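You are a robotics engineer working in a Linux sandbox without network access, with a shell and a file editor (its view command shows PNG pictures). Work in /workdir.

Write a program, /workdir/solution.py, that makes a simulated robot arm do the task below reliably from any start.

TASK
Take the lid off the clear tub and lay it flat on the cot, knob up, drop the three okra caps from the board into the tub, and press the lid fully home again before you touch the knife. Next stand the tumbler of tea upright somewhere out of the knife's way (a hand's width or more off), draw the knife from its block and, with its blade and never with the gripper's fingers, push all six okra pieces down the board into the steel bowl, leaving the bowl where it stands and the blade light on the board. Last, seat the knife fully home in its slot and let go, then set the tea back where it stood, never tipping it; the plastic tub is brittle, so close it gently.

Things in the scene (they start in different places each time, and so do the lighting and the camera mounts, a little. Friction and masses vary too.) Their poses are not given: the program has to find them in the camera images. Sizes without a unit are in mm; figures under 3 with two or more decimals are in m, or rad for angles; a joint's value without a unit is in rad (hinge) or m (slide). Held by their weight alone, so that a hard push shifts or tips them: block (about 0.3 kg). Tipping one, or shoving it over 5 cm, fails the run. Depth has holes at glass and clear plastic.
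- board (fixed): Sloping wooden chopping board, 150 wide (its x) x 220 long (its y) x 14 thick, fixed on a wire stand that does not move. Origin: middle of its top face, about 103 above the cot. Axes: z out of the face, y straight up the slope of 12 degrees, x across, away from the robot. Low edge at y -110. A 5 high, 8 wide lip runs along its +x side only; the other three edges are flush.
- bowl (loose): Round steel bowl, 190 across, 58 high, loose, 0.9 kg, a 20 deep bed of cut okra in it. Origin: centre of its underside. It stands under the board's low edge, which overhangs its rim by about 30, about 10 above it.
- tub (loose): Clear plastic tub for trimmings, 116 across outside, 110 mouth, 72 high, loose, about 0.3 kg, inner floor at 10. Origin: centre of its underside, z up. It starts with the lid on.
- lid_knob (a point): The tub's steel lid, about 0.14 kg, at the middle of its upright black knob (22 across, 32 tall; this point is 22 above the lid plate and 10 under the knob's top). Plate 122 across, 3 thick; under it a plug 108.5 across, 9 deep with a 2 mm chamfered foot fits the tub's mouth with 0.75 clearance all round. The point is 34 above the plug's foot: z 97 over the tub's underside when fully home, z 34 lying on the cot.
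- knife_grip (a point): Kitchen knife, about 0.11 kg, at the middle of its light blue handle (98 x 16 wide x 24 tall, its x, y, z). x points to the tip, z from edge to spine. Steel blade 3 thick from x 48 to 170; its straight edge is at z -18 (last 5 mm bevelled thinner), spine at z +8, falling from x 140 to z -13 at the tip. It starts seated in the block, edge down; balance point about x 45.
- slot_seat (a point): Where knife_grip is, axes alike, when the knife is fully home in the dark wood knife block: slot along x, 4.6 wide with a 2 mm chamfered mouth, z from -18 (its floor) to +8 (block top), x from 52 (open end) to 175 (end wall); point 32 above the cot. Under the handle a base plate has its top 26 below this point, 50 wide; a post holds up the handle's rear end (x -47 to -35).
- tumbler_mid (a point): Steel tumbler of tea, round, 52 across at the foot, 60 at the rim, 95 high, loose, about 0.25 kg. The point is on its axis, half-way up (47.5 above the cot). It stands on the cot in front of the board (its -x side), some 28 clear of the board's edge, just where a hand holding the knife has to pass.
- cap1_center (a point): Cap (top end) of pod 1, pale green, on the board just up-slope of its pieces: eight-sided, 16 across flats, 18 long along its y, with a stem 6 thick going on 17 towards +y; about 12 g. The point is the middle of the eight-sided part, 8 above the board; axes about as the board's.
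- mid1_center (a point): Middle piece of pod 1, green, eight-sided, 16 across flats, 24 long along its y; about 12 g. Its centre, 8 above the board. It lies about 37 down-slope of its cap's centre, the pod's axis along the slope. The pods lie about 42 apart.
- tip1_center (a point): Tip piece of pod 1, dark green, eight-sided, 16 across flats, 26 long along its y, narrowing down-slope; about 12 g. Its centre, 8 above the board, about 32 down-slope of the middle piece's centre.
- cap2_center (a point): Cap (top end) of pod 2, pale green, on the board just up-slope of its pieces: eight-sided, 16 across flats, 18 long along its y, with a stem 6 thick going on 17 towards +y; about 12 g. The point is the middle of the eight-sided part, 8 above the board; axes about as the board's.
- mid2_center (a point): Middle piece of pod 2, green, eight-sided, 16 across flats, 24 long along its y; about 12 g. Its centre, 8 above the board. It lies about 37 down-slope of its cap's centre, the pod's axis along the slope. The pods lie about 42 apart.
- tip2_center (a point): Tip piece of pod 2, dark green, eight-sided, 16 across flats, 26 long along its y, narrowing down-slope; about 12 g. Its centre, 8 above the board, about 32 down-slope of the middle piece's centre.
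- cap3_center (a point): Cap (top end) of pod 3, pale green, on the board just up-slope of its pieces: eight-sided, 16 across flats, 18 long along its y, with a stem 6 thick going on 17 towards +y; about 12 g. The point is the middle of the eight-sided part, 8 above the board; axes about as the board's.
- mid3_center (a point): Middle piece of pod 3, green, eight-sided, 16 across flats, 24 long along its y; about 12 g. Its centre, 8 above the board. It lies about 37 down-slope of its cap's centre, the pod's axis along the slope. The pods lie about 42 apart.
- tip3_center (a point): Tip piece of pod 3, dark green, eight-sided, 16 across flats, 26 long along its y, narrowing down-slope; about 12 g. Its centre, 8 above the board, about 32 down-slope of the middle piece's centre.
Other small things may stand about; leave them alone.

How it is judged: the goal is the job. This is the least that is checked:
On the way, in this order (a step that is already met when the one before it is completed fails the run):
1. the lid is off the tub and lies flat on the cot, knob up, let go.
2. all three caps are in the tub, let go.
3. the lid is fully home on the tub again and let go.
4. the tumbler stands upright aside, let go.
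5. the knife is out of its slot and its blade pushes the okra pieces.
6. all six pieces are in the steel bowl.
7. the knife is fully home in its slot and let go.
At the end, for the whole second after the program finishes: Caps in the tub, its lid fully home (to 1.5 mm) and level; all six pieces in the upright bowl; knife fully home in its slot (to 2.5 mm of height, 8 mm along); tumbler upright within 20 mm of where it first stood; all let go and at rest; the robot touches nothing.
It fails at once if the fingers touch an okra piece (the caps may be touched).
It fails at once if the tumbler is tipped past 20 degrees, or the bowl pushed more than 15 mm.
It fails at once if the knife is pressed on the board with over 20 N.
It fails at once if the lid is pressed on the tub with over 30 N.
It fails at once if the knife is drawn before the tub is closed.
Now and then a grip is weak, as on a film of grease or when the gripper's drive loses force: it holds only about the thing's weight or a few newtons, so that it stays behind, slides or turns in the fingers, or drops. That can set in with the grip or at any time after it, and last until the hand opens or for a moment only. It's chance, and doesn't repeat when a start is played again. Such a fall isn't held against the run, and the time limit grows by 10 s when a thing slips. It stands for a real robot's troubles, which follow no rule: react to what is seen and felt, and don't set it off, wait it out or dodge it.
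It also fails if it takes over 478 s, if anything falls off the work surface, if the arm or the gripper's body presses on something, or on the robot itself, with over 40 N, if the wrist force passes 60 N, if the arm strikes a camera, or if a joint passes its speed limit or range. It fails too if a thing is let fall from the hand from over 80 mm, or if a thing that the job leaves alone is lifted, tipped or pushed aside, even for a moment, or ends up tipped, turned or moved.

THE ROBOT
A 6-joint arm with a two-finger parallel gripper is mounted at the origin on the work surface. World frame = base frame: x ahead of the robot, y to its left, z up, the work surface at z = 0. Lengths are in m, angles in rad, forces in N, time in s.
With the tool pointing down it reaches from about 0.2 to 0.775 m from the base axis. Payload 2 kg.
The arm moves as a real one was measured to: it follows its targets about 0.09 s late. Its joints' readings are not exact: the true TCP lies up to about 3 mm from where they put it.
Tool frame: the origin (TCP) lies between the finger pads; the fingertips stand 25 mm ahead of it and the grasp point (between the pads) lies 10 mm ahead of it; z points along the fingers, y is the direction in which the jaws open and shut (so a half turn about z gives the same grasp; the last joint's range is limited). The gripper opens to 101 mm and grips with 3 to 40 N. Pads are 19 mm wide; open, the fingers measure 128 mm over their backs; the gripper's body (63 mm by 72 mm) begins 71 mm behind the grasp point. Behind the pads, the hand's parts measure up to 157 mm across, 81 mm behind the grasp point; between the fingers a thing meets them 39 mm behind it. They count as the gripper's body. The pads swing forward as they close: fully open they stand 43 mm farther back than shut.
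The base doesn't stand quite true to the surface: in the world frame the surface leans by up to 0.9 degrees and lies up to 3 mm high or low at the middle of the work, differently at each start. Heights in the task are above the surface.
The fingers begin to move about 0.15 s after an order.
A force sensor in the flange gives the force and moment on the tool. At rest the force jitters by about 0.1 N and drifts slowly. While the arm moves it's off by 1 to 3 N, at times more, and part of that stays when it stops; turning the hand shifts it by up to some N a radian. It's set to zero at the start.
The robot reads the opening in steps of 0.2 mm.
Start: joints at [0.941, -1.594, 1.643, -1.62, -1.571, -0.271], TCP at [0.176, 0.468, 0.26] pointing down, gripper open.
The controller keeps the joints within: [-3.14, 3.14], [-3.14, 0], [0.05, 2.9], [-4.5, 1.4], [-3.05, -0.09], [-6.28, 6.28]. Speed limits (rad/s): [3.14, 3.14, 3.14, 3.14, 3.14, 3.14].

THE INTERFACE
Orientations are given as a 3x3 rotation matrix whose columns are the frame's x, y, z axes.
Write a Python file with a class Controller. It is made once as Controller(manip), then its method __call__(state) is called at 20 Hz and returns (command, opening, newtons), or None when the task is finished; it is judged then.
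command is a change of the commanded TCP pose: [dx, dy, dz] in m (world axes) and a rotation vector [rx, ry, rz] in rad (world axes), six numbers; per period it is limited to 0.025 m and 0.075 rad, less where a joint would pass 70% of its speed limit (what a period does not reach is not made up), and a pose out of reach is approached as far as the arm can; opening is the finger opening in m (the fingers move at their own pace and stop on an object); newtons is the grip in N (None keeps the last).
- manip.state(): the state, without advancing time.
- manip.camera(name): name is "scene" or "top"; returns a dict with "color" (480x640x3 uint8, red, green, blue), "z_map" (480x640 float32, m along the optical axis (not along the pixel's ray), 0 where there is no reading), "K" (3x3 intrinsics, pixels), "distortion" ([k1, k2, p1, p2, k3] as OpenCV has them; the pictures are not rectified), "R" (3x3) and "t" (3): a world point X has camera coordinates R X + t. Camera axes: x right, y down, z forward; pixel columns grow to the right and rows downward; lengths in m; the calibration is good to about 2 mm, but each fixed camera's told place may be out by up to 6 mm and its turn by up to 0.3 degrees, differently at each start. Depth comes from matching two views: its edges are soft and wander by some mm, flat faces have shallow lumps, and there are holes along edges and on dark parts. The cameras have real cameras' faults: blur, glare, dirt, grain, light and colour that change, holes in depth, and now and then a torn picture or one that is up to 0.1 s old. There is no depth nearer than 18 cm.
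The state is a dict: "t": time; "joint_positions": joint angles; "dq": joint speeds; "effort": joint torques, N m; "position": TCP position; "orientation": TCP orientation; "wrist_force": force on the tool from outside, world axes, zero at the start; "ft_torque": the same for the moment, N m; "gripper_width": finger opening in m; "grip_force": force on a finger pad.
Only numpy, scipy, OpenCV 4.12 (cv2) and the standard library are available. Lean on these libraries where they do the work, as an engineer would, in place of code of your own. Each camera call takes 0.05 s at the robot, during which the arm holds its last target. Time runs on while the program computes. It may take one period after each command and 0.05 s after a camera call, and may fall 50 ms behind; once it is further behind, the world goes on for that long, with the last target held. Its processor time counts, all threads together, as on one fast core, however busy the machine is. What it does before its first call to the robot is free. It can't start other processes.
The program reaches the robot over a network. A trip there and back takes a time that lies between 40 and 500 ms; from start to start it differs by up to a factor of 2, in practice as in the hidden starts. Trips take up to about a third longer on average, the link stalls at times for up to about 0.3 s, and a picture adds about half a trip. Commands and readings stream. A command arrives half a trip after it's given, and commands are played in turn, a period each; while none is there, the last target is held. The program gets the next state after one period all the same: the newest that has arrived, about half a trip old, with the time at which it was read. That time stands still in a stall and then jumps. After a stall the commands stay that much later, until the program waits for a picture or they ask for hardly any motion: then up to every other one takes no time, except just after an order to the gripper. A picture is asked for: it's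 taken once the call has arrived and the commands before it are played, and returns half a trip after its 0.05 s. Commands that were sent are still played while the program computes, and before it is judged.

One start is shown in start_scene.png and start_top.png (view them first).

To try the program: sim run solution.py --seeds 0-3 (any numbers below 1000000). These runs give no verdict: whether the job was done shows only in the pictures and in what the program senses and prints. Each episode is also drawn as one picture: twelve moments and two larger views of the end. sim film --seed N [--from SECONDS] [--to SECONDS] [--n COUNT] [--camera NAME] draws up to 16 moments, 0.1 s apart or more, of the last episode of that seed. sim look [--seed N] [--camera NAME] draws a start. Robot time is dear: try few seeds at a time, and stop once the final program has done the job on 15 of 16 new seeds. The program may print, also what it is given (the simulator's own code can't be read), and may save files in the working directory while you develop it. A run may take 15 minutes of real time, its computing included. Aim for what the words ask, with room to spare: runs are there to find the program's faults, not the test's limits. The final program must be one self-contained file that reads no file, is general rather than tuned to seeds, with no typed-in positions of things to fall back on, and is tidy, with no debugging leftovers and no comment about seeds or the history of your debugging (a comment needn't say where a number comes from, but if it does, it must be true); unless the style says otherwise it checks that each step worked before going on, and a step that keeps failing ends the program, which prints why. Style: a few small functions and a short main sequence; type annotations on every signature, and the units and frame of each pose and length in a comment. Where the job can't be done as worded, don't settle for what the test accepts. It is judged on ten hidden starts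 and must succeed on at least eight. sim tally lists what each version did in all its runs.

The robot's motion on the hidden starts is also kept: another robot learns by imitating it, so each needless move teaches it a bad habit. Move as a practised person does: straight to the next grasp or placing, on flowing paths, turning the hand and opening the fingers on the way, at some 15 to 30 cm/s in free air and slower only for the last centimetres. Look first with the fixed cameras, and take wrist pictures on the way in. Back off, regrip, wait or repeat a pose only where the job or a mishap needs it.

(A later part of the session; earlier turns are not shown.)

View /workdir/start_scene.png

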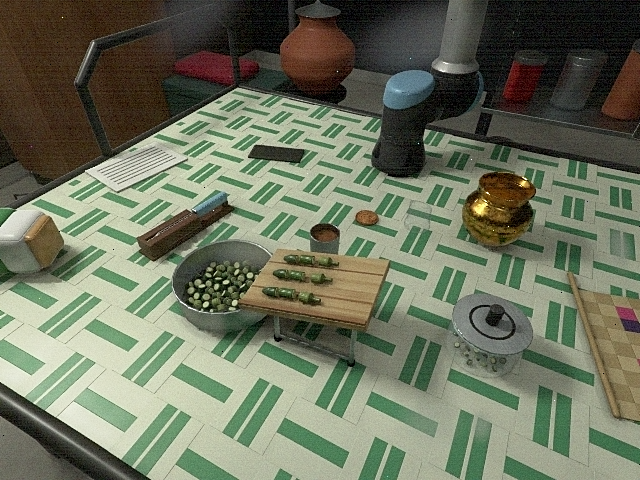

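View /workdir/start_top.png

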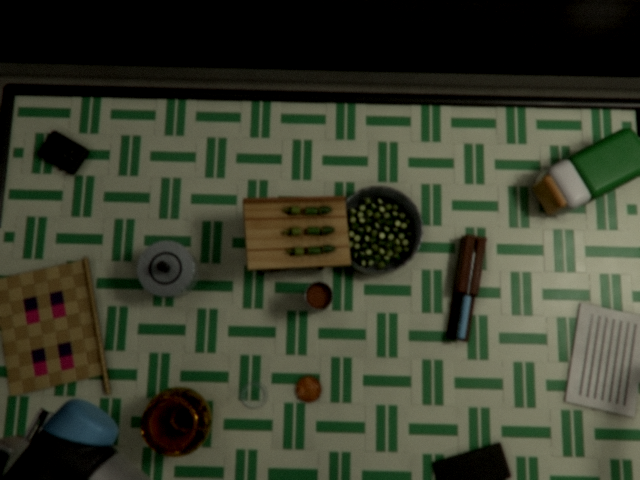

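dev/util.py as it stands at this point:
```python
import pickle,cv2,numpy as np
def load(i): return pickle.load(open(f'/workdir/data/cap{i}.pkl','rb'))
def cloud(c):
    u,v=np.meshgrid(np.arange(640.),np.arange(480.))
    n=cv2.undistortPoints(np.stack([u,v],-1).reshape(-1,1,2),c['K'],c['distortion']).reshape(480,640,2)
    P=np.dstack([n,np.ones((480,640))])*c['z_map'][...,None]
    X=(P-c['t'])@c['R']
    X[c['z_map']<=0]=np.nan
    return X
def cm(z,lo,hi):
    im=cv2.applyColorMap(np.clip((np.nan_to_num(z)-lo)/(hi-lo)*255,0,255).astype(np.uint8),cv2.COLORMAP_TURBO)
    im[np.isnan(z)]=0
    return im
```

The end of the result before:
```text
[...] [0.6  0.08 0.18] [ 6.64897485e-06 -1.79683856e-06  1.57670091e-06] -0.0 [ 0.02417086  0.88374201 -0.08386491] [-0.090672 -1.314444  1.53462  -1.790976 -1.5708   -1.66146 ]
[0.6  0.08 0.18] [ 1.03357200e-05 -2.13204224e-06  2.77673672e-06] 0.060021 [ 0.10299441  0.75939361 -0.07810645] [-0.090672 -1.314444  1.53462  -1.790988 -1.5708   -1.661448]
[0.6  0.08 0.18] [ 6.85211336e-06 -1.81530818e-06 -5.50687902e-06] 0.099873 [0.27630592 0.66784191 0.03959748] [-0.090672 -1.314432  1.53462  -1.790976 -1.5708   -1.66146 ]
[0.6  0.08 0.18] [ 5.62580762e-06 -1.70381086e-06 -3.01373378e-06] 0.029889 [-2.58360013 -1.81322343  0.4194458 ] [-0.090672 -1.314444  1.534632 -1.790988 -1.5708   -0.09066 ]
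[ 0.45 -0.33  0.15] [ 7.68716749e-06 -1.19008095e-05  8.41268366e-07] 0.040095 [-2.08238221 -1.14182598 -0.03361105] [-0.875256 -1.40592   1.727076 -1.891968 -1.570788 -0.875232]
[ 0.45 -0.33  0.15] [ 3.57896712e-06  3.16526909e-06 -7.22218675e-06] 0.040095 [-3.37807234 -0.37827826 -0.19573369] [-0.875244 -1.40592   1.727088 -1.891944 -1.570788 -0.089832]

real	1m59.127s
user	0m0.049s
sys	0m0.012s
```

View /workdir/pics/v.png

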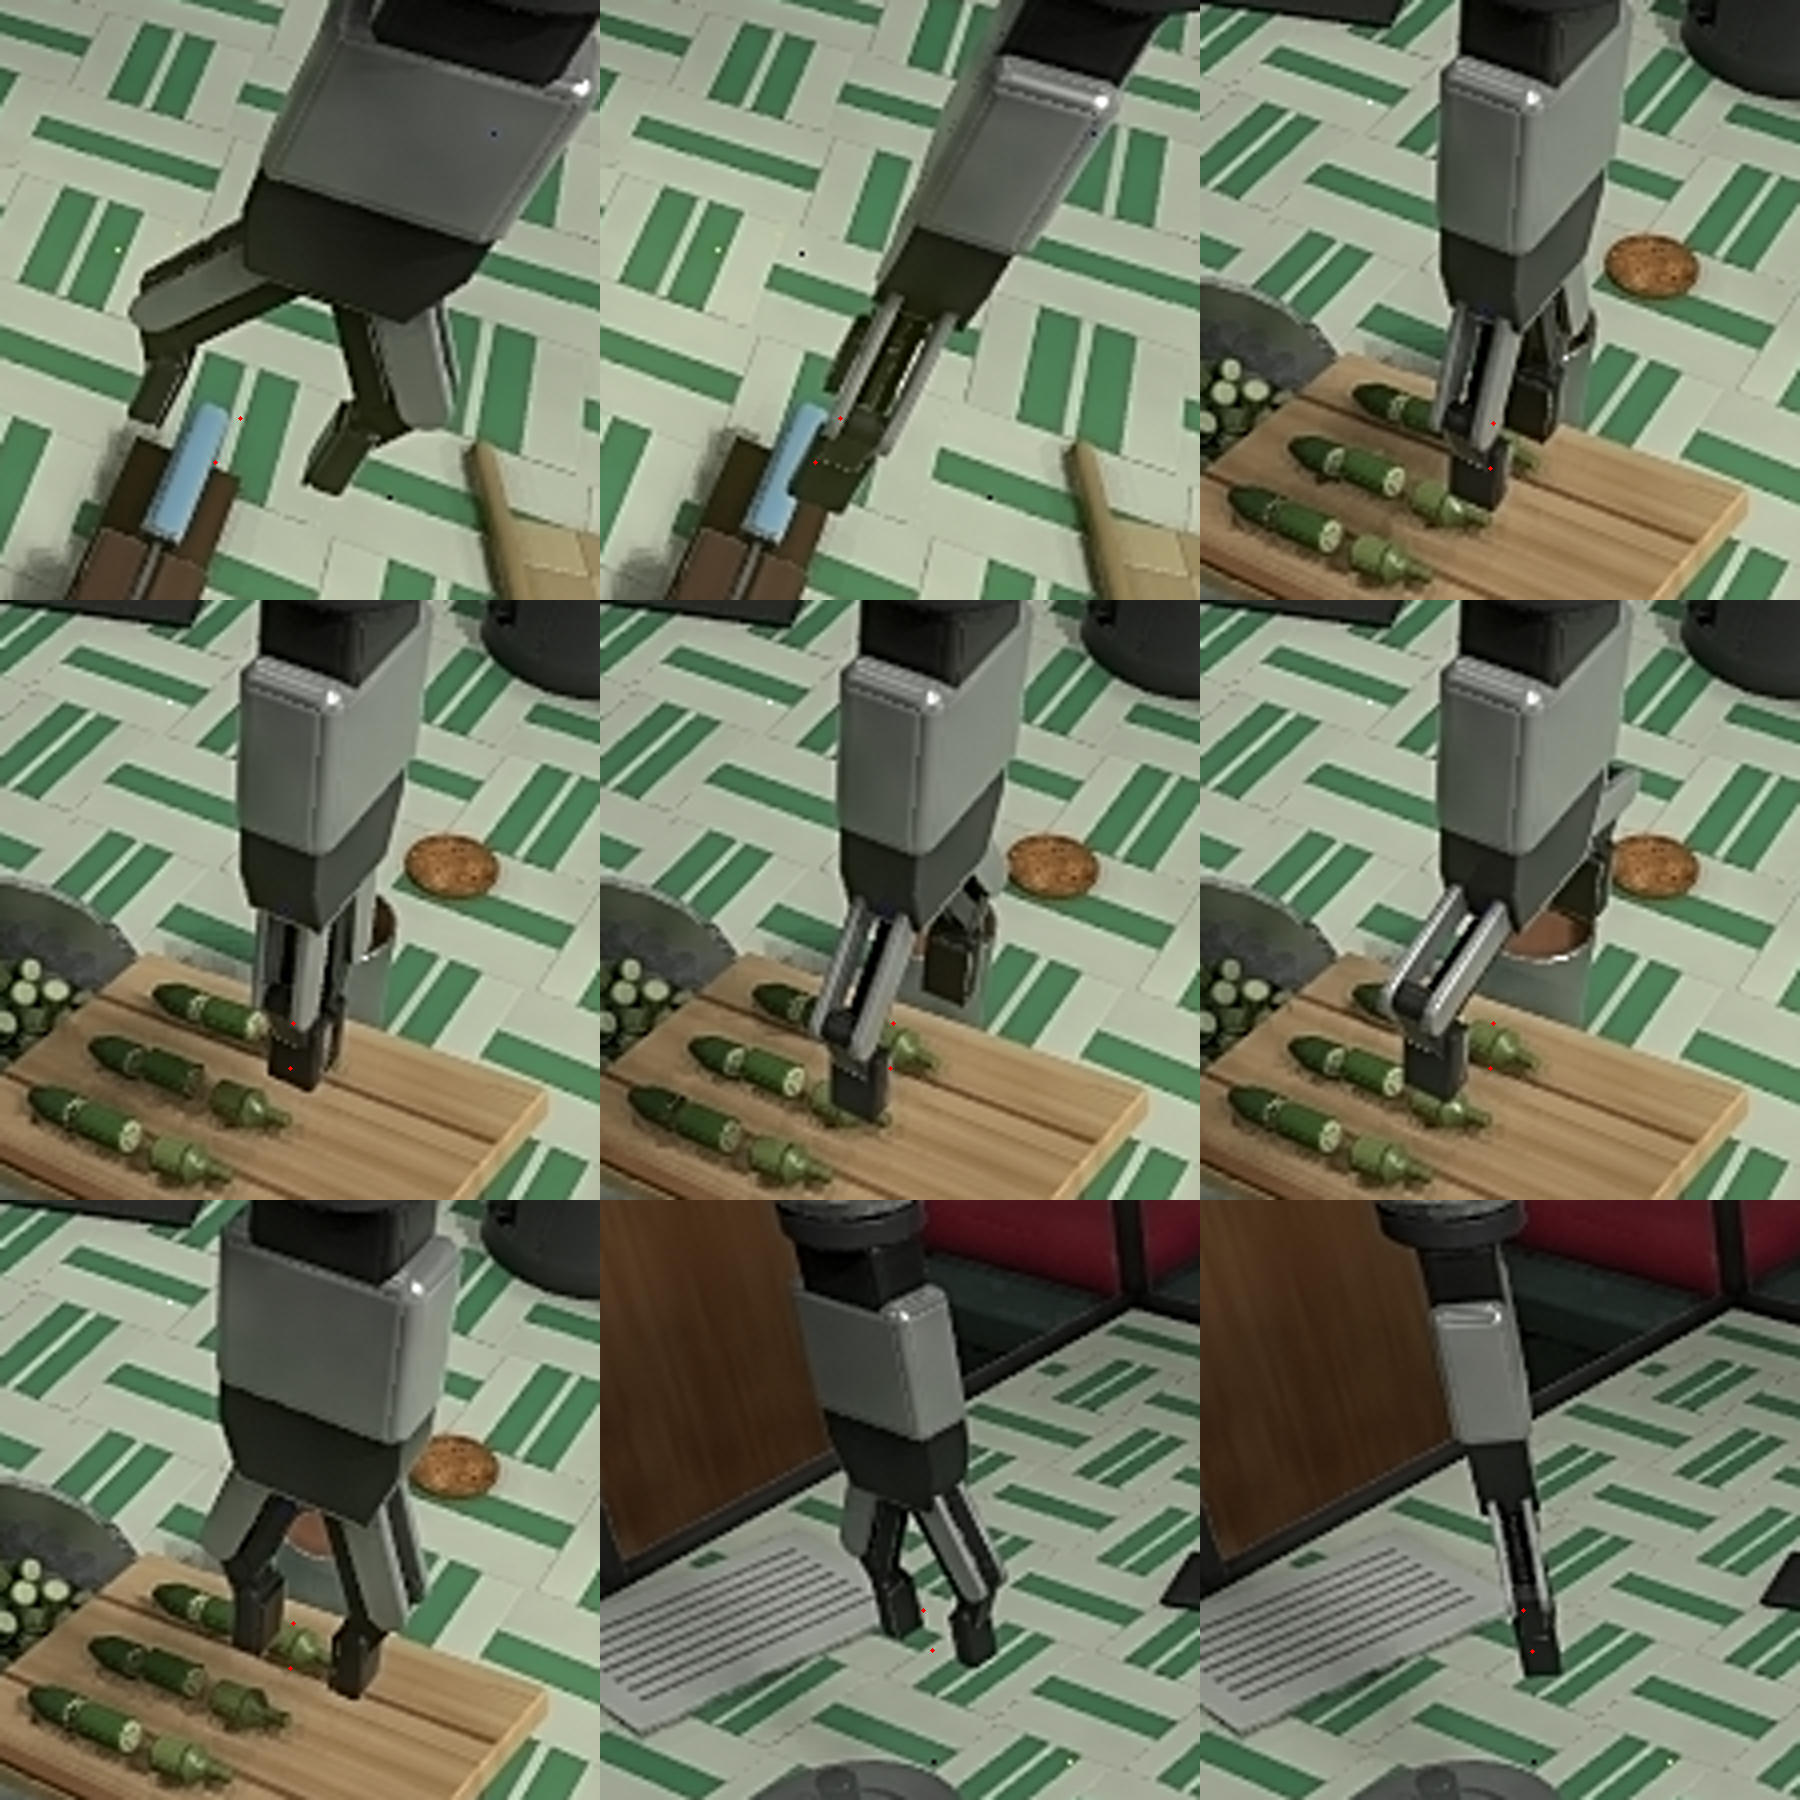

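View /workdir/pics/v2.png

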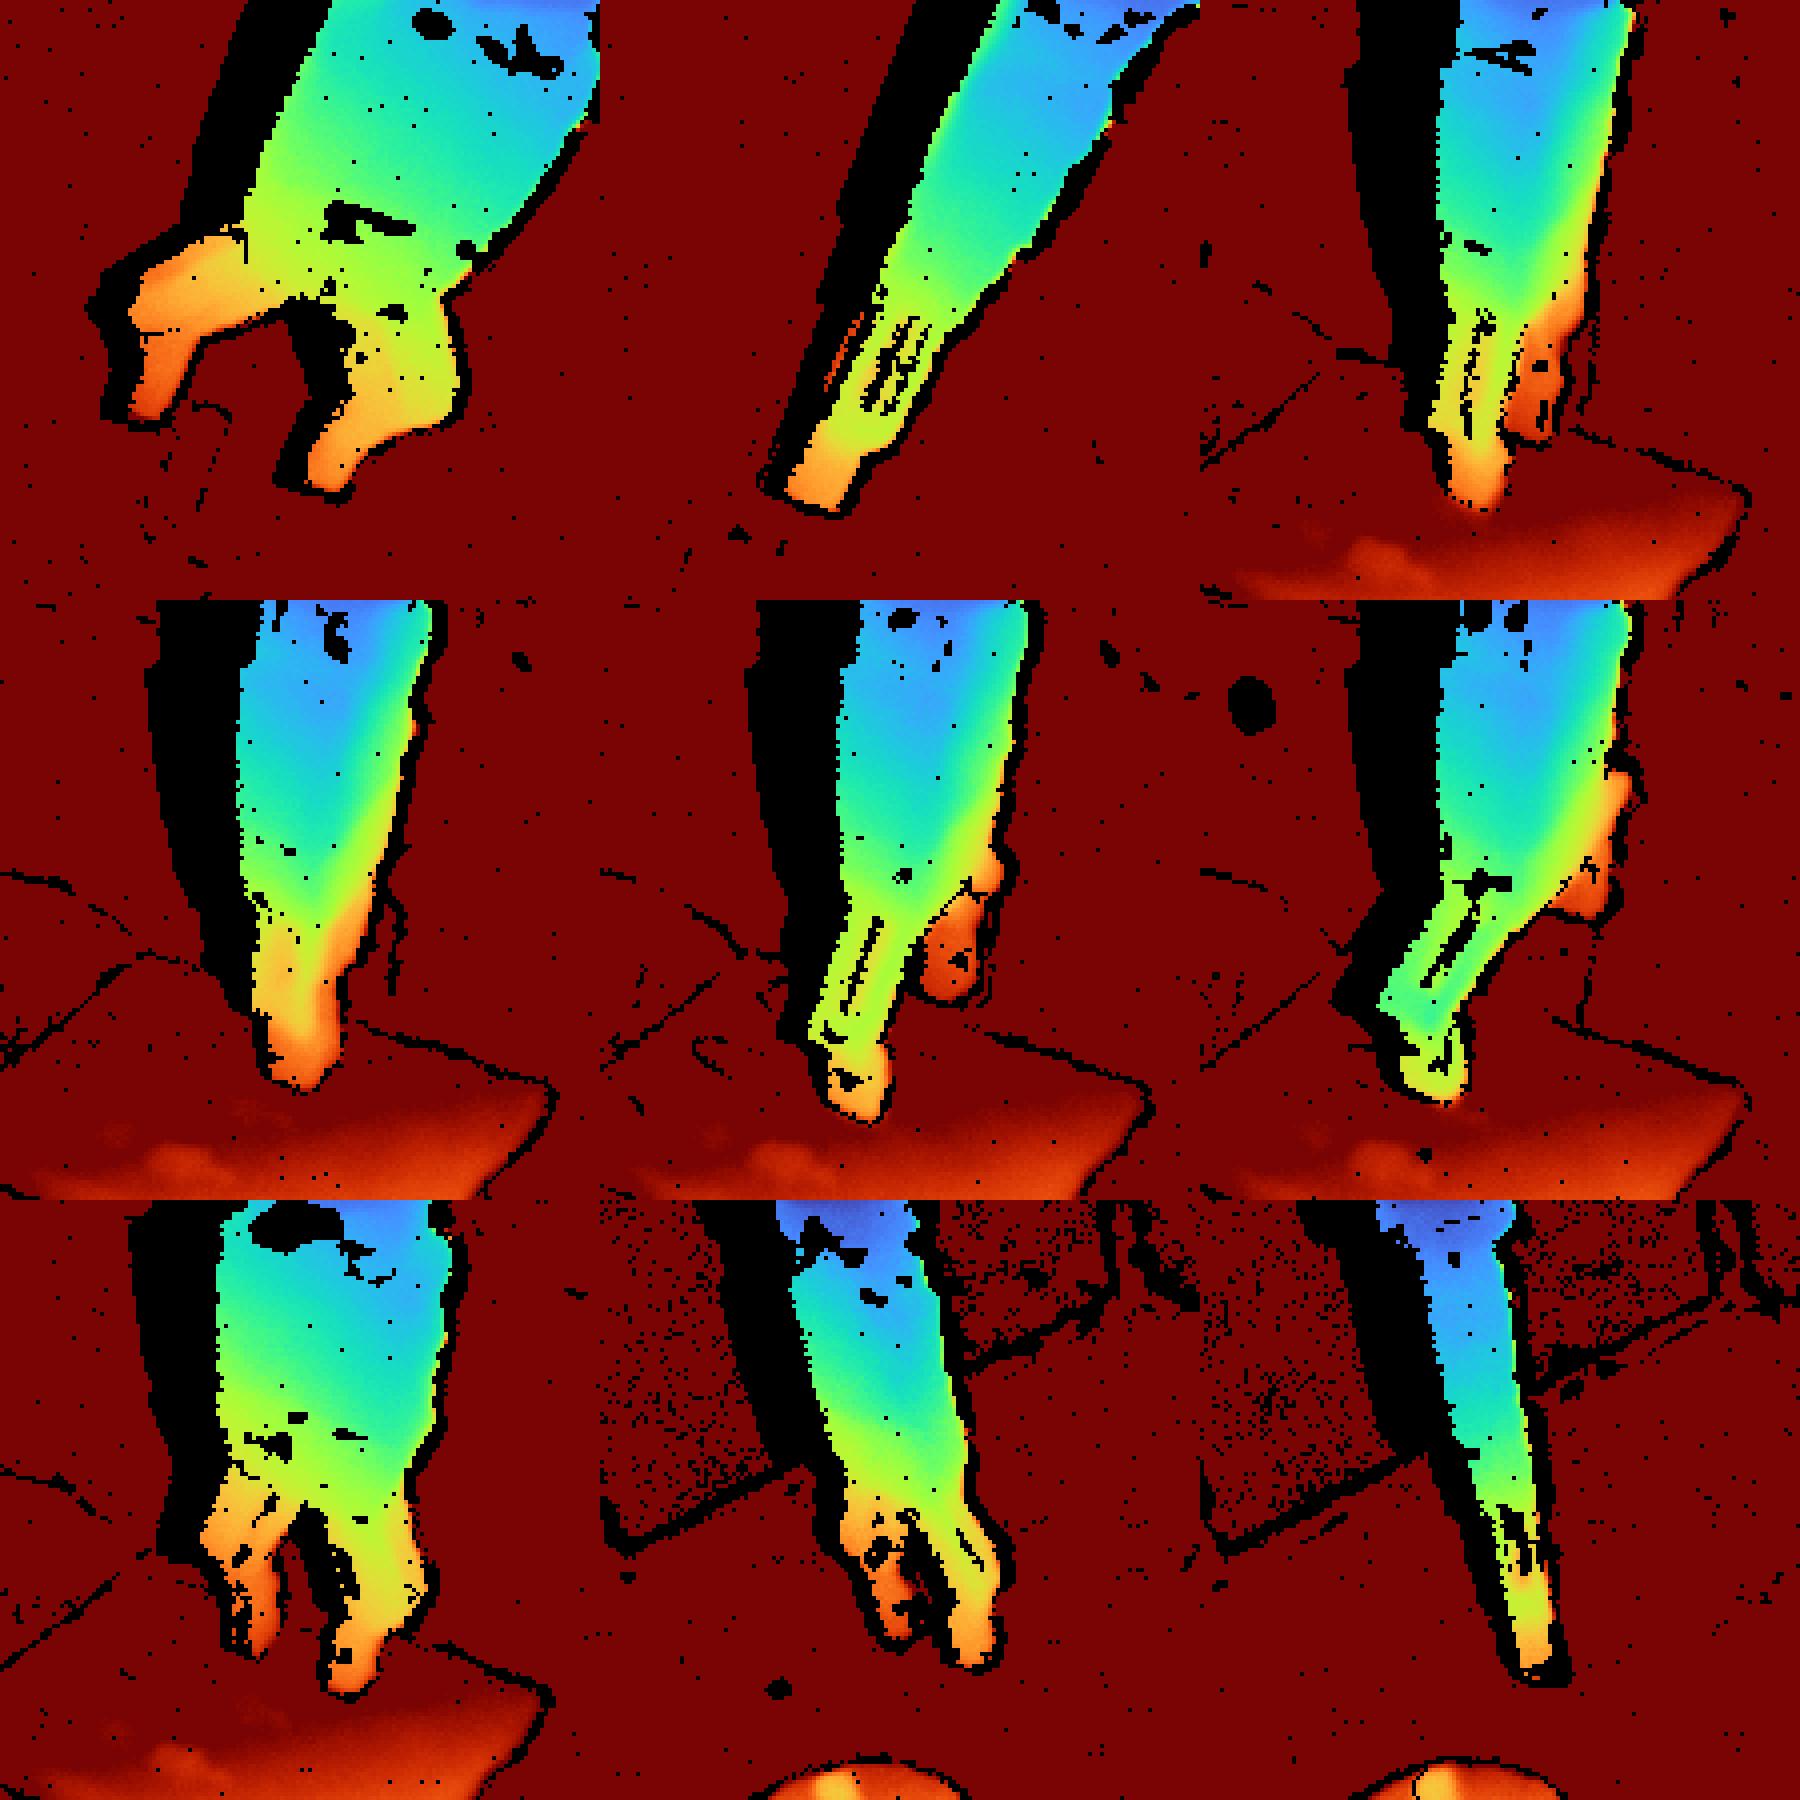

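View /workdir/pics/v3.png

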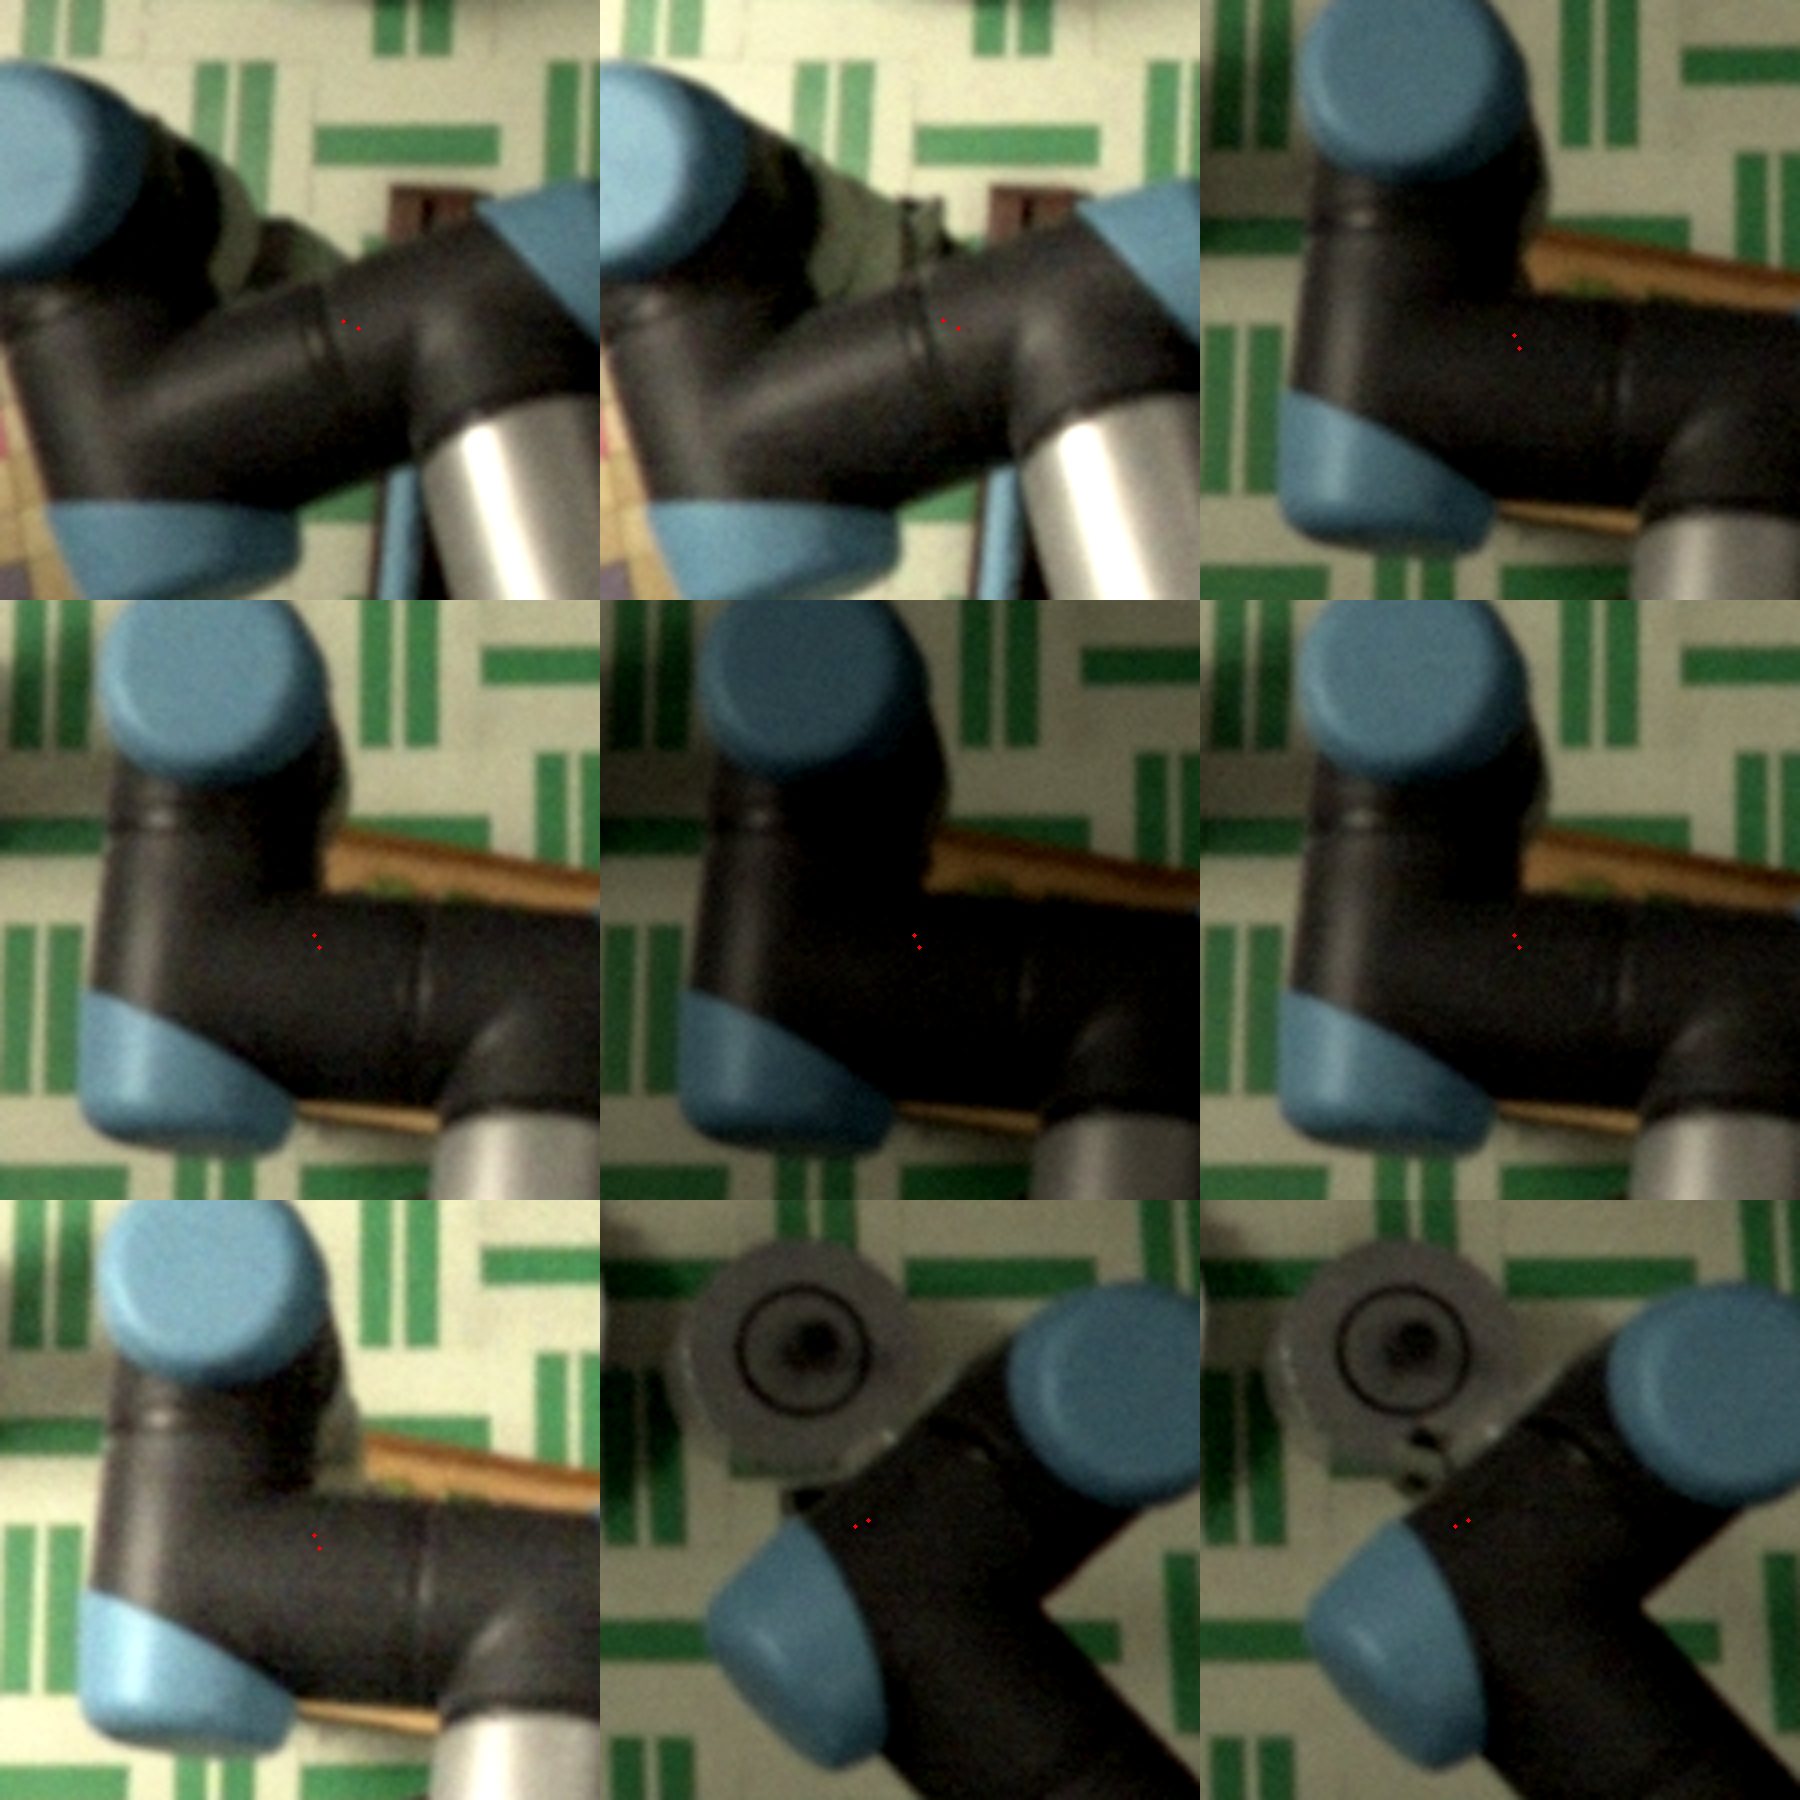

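```bash
cd /workdir/dev; cat > v3.py <<'E'
from util import *
d=pickle.load(open(f'../data/exp0.pkl','rb'))
rows=[]
for s in d['shots'][1:]:
    X=cloud(s['scene']).reshape(-1,3);col=s['scene']['color'].reshape(-1,3)[:,::-1]
    P=(X-s['state']['position'])@s['state']['orientation']
    m=(abs(P[:,0])<.06)&(abs(P[:,1])<.085)&(P[:,2]<.035)&(P[:,2]>-.26)
    P=P[m]*1000;col=col[m]
    im=np.full((900,640,3),255,np.uint8)
    for g in range(-250,40,10): cv2.line(im,(0,int((g+260)*3)),(640,int((g+260)*3)),(200,200,200) if g%50 else (0,0,255))
    for g in range(-60,61,10):
        if abs(g)<=40: cv2.line(im,(130+g*3,0),(130+g*3,900),(200,200,200) if g else (0,0,255))
        cv2.line(im,(450+g*3,0),(450+g*3,900),(200,200,200) if g else (0,0,255))
    for p,c in zip(P,col):
        cv2.circle(im,(int(130+p[0]*3),int((p[2]+260)*3)),1,c.tolist(),-1)
        cv2.circle(im,(int(450+p[1]*3),int((p[2]+260)*3)),1,c.tolist(),-1)
    rows.append(im)
cv2.imwrite('../pics/v.png',np.vstack([np.hstack([rows[i] for i in k]) for k in((0,1,2),(3,6,7))]))
L=d['log']
for i in list(range(0,80,2))+list(range(190,260,2)):
    st,p,R,w=L[i]
    print(i,round(st['t'],3),np.round(p*1e3,1),np.round(st['position']*1e3,1),w,round(st['gripper_width'],4),np.round(st['wrist_force'],1))
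E
python3 v3.py
```

View /workdir/pics/v.png

View /workdir/pics/film_13_2.png

```text
0 0.0 [176.1 467.9 259.8] [175.6 468.2 260. ] 0.05 0.1008 [0. 0. 0.]
2 1.325 [180.  466.1 258.7] [175.6 468.2 260. ] 0.05 0.1008 [ 0.1 -0.1  0.2]
4 1.425 [187.5 462.8 256.5] [175.6 468.2 260. ] 0.05 0.1008 [-0.1 -0.3  0.2]
6 1.525 [198.1 457.9 253.3] [175.6 468.2 260. ] 0.05 0.1008 [0.  0.1 0.3]
8 1.625 [211.5 451.8 249.4] [175.6 468.2 260. ] 0.05 0.1008 [-0.2 -0.3 -0.3]
10 1.725 [227.3 444.7 244.7] [175.6 468.1 260. ] 0.05 0.1008 [-0.1 -0.3 -0.1]
12 1.817 [245.  436.6 239.5] [176.7 467.7 259.7] 0.05 0.1008 [-0.1  0.5 -0.8]
14 1.925 [264.3 427.9 233.8] [181.4 465.5 258.3] 0.05 0.0945 [-1.7 -0.1  0.2]
16 2.025 [284.8 418.6 227.7] [188.8 462.1 256.1] 0.05 0.0848 [-1.2  0.8 -0.1]
18 2.125 [306.1 408.9 221.4] [199.7 457.3 252.9] 0.05 0.0717 [-0.9  0.3 -0.1]
20 2.225 [327.8 399.1 215. ] [213.4 451.1 248.9] 0.05 0.0559 [-1.   0.8 -0.8]
22 2.317 [349.5 389.2 208.6] [227.9 444.5 244.6] 0.05 0.0501 [-0.2 -0.3 -0.3]
24 2.425 [370.7 379.6 202.3] [247.2 435.8 238.9] 0.05 0.0501 [-1.8  1.2  0.7]
26 2.525 [391.2 370.3 196.2] [266.6 427.  233.1] 0.05 0.0501 [-1.2 -1.3  0.9]
28 2.625 [410.6 361.5 190.5] [287.2 417.7 227. ] 0.05 0.0501 [-0.9 -1.6  0.2]
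30 2.725 [428.3 353.5 185.3] [308.5 408.  220.8] 0.05 0.0501 [ 0.4  0.7 -1.8]
32 2.817 [444.1 346.3 180.6] [328.3 399.  214.9] 0.05 0.0501 [-3.4 -2.1 -1.9]
34 2.925 [457.4 340.2 176.7] [351.8 388.4 208. ] 0.05 0.0501 [-2.3  0.6 -0.6]
36 3.017 [468.1 335.4 173.5] [371.2 379.5 202.2] 0.05 0.0501 [-1.  -1.9  0. ]
38 3.125 [475.6 332.  171.3] [393.3 369.5 195.7] 0.05 0.0501 [-1.6 -1.7 -0.3]
40 3.225 [479.5 330.2 170.2] [412.4 360.8 190. ] 0.05 0.0501 [-1.3 -2.5 -0.3]
42 3.325 [480. 330. 170.] [429.9 352.8 184.8] 0.05 0.0501 [-1.1 -2.5  0.1]
44 3.425 [480. 330. 170.] [445.4 345.7 180.2] 0.05 0.0501 [-2.5 -2.   0.3]
46 3.525 [480. 330. 170.] [458.5 339.8 176.3] 0.05 0.0501 [-1.1 -1.2  0.7]
48 3.625 [480. 330. 170.] [468.7 335.1 173.3] 0.05 0.0501 [-2.3 -2.9 -0.2]
50 3.725 [480. 330. 170.] [475.8 331.9 171.2] 0.05 0.0501 [-2.7 -2.1  0.6]
52 3.825 [480. 330. 170.] [479.3 330.3 170.1] 0.05 0.0501 [-2.2 -1.2  0.3]
54 3.925 [480. 330. 170.] [480.  330.  169.9] 0.05 0.0501 [-2.3 -1.1  0.6]
56 4.017 [480. 330. 170.] [480. 330. 170.] 0.05 0.0501 [-2.7 -1.3 -0.1]
58 4.125 [480. 330. 170.] [480. 330. 170.] 0.05 0.0501 [-2.3 -1.6  0.4]
60 4.225 [480. 330. 170.] [480. 330. 170.] 0.05 0.0501 [-2.  -1.3  0.3]
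62 4.325 [480. 330. 170.] [480. 330. 170.] 0.05 0.0501 [-2.3 -1.4  0.2]
64 4.425 [480. 330. 170.] [480. 330. 170.] 0.05 0.0501 [-2.6 -1.5  0.7]
66 4.525 [480. 330. 170.] [480. 330. 170.] 0.05 0.0501 [-2.  -1.4  0.3]
68 6.1 [480. 330. 170.] [480. 330. 170.] 0.05 0.0501 [-2.1 -1.3  0.6]
70 6.192 [480. 330. 170.] [480. 330. 170.] 0.05 0.0501 [-2.4 -1.2  0.7]
72 6.3 [480. 330. 170.] [480. 330. 170.] 0.05 0.0501 [-2.  -1.4  0.3]
74 6.4 [480. 330. 170.] [480. 330. 170.] 0.05 0.0501 [-2.5 -1.5  0.6]
76 6.492 [480. 330. 170.] [480. 330. 170.] 0.05 0.0501 [-2.3 -1.4  0.9]
78 6.6 [480. 330. 170.] [480. 330. 170.] 0.05 0.0501 [-2.7 -1.8  0.2]
190 13.667 [600.  80. 180.] [600.  80. 180.] 0.03 0.0299 [ 0.3  0.7 -0.1]
192 15.233 [600.  80. 180.] [600.  80. 180.] 0.0 0.0299 [ 0.3  0.7 -0.2]
194 15.333 [600.  80. 180.] [600.  80. 180.] 0.0 0.0299 [ 0.   0.9 -0.1]
196 15.433 [600.  80. 180.] [600.  80. 180.] 0.0 0.0299 [ 0.2  0.8 -0.1]
198 15.533 [600.  80. 180.] [600.  80. 180.] 0.0 0.0299 [ 0.1  0.8 -0.1]
200 15.625 [600.  80. 180.] [600.  80. 180.] 0.0 0.0299 [ 0.2  0.9 -0. ]
202 15.733 [600.  80. 180.] [600.  80. 180.] 0.0 0.0299 [0.3 0.7 0.2]
204 15.833 [600.  80. 180.] [600.  80. 180.] 0.0 0.027 [ 0.4  0.8 -0.1]
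206 15.933 [600.  80. 180.] [600.  80. 180.] 0.0 0.0143 [ 0.1  1.1 -0.1]
208 16.033 [600.  80. 180.] [600.  80. 180.] 0.0 0.0017 [ 0.2  0.9 -0.1]
210 16.133 [600.  80. 180.] [600.  80. 180.] 0.0 0.0 [ 0.3  0.9 -0.2]
212 16.233 [600.  80. 180.] [600.  80. 180.] 0.0 -0.0 [0.3 1.  0. ]
214 16.333 [600.  80. 180.] [600.  80. 180.] 0.0 -0.0 [0.1 1.1 0. ]
216 16.433 [600.  80. 180.] [600.  80. 180.] 0.0 -0.0 [ 0.3  0.7 -0.1]
218 16.533 [600.  80. 180.] [600.  80. 180.] 0.0 -0.0 [0.2 1.1 0. ]
220 16.633 [600.  80. 180.] [600.  80. 180.] 0.0 -0.0 [-0.   1.2  0.2]
222 16.733 [600.  80. 180.] [600.  80. 180.] 0.06 -0.0 [ 0.5  0.8 -0.1]
224 18.3 [600.  80. 180.] [600.  80. 180.] 0.06 -0.0 [0.2 1.  0. ]
226 18.4 [600.  80. 180.] [600.  80. 180.] 0.06 -0.0 [ 0.4  1.1 -0.2]
228 18.5 [600.  80. 180.] [600.  80. 180.] 0.06 -0.0 [ 0.1  1.3 -0.2]
230 18.6 [600.  80. 180.] [600.  80. 180.] 0.06 -0.0 [ 0.4  1.1 -0.5]
232 18.692 [600.  80. 180.] [600.  80. 180.] 0.06 -0.0 [ 0.2  0.8 -0.1]
234 18.792 [600.  80. 180.] [600.  80. 180.] 0.06 -0.0 [0.2 1.  0.1]
236 18.9 [600.  80. 180.] [600.  80. 180.] 0.06 0.0114 [ 0.2  1.  -0.1]
238 19.0 [600.  80. 180.] [600.  80. 180.] 0.06 0.0241 [ 0.1  0.8 -0.1]
240 19.1 [600.  80. 180.] [600.  80. 180.] 0.06 0.0367 [0.  1.  0.1]
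242 19.2 [600.  80. 180.] [600.  80. 180.] 0.06 0.0496 [0.1 1.  0.3]
244 19.3 [600.  80. 180.] [600.  80. 180.] 0.06 0.0598 [0.4 1.  0. ]
246 19.4 [600.  80. 180.] [600.  80. 180.] 0.06 0.06 [0.4 0.9 0.1]
248 19.5 [600.  80. 180.] [600.  80. 180.] 0.06 0.06 [ 0.3  1.  -0.1]
250 19.6 [600.  80. 180.] [600.  80. 180.] 0.06 0.06 [ 0.2  1.2 -0.1]
252 19.7 [600.  80. 180.] [600.  80. 180.] 0.06 0.06 [ 0.4  0.9 -0.3]
254 21.267 [600.  80. 180.] [600.  80. 180.] 0.1 0.06 [ 0.2  0.7 -0.1]
256 21.375 [600.  80. 180.] [600.  80. 180.] 0.1 0.06 [ 0.3  1.3 -0.3]
258 21.475 [600.  80. 180.] [600.  80. 180.] 0.1 0.06 [ 0.1  1.2 -0.2]
```

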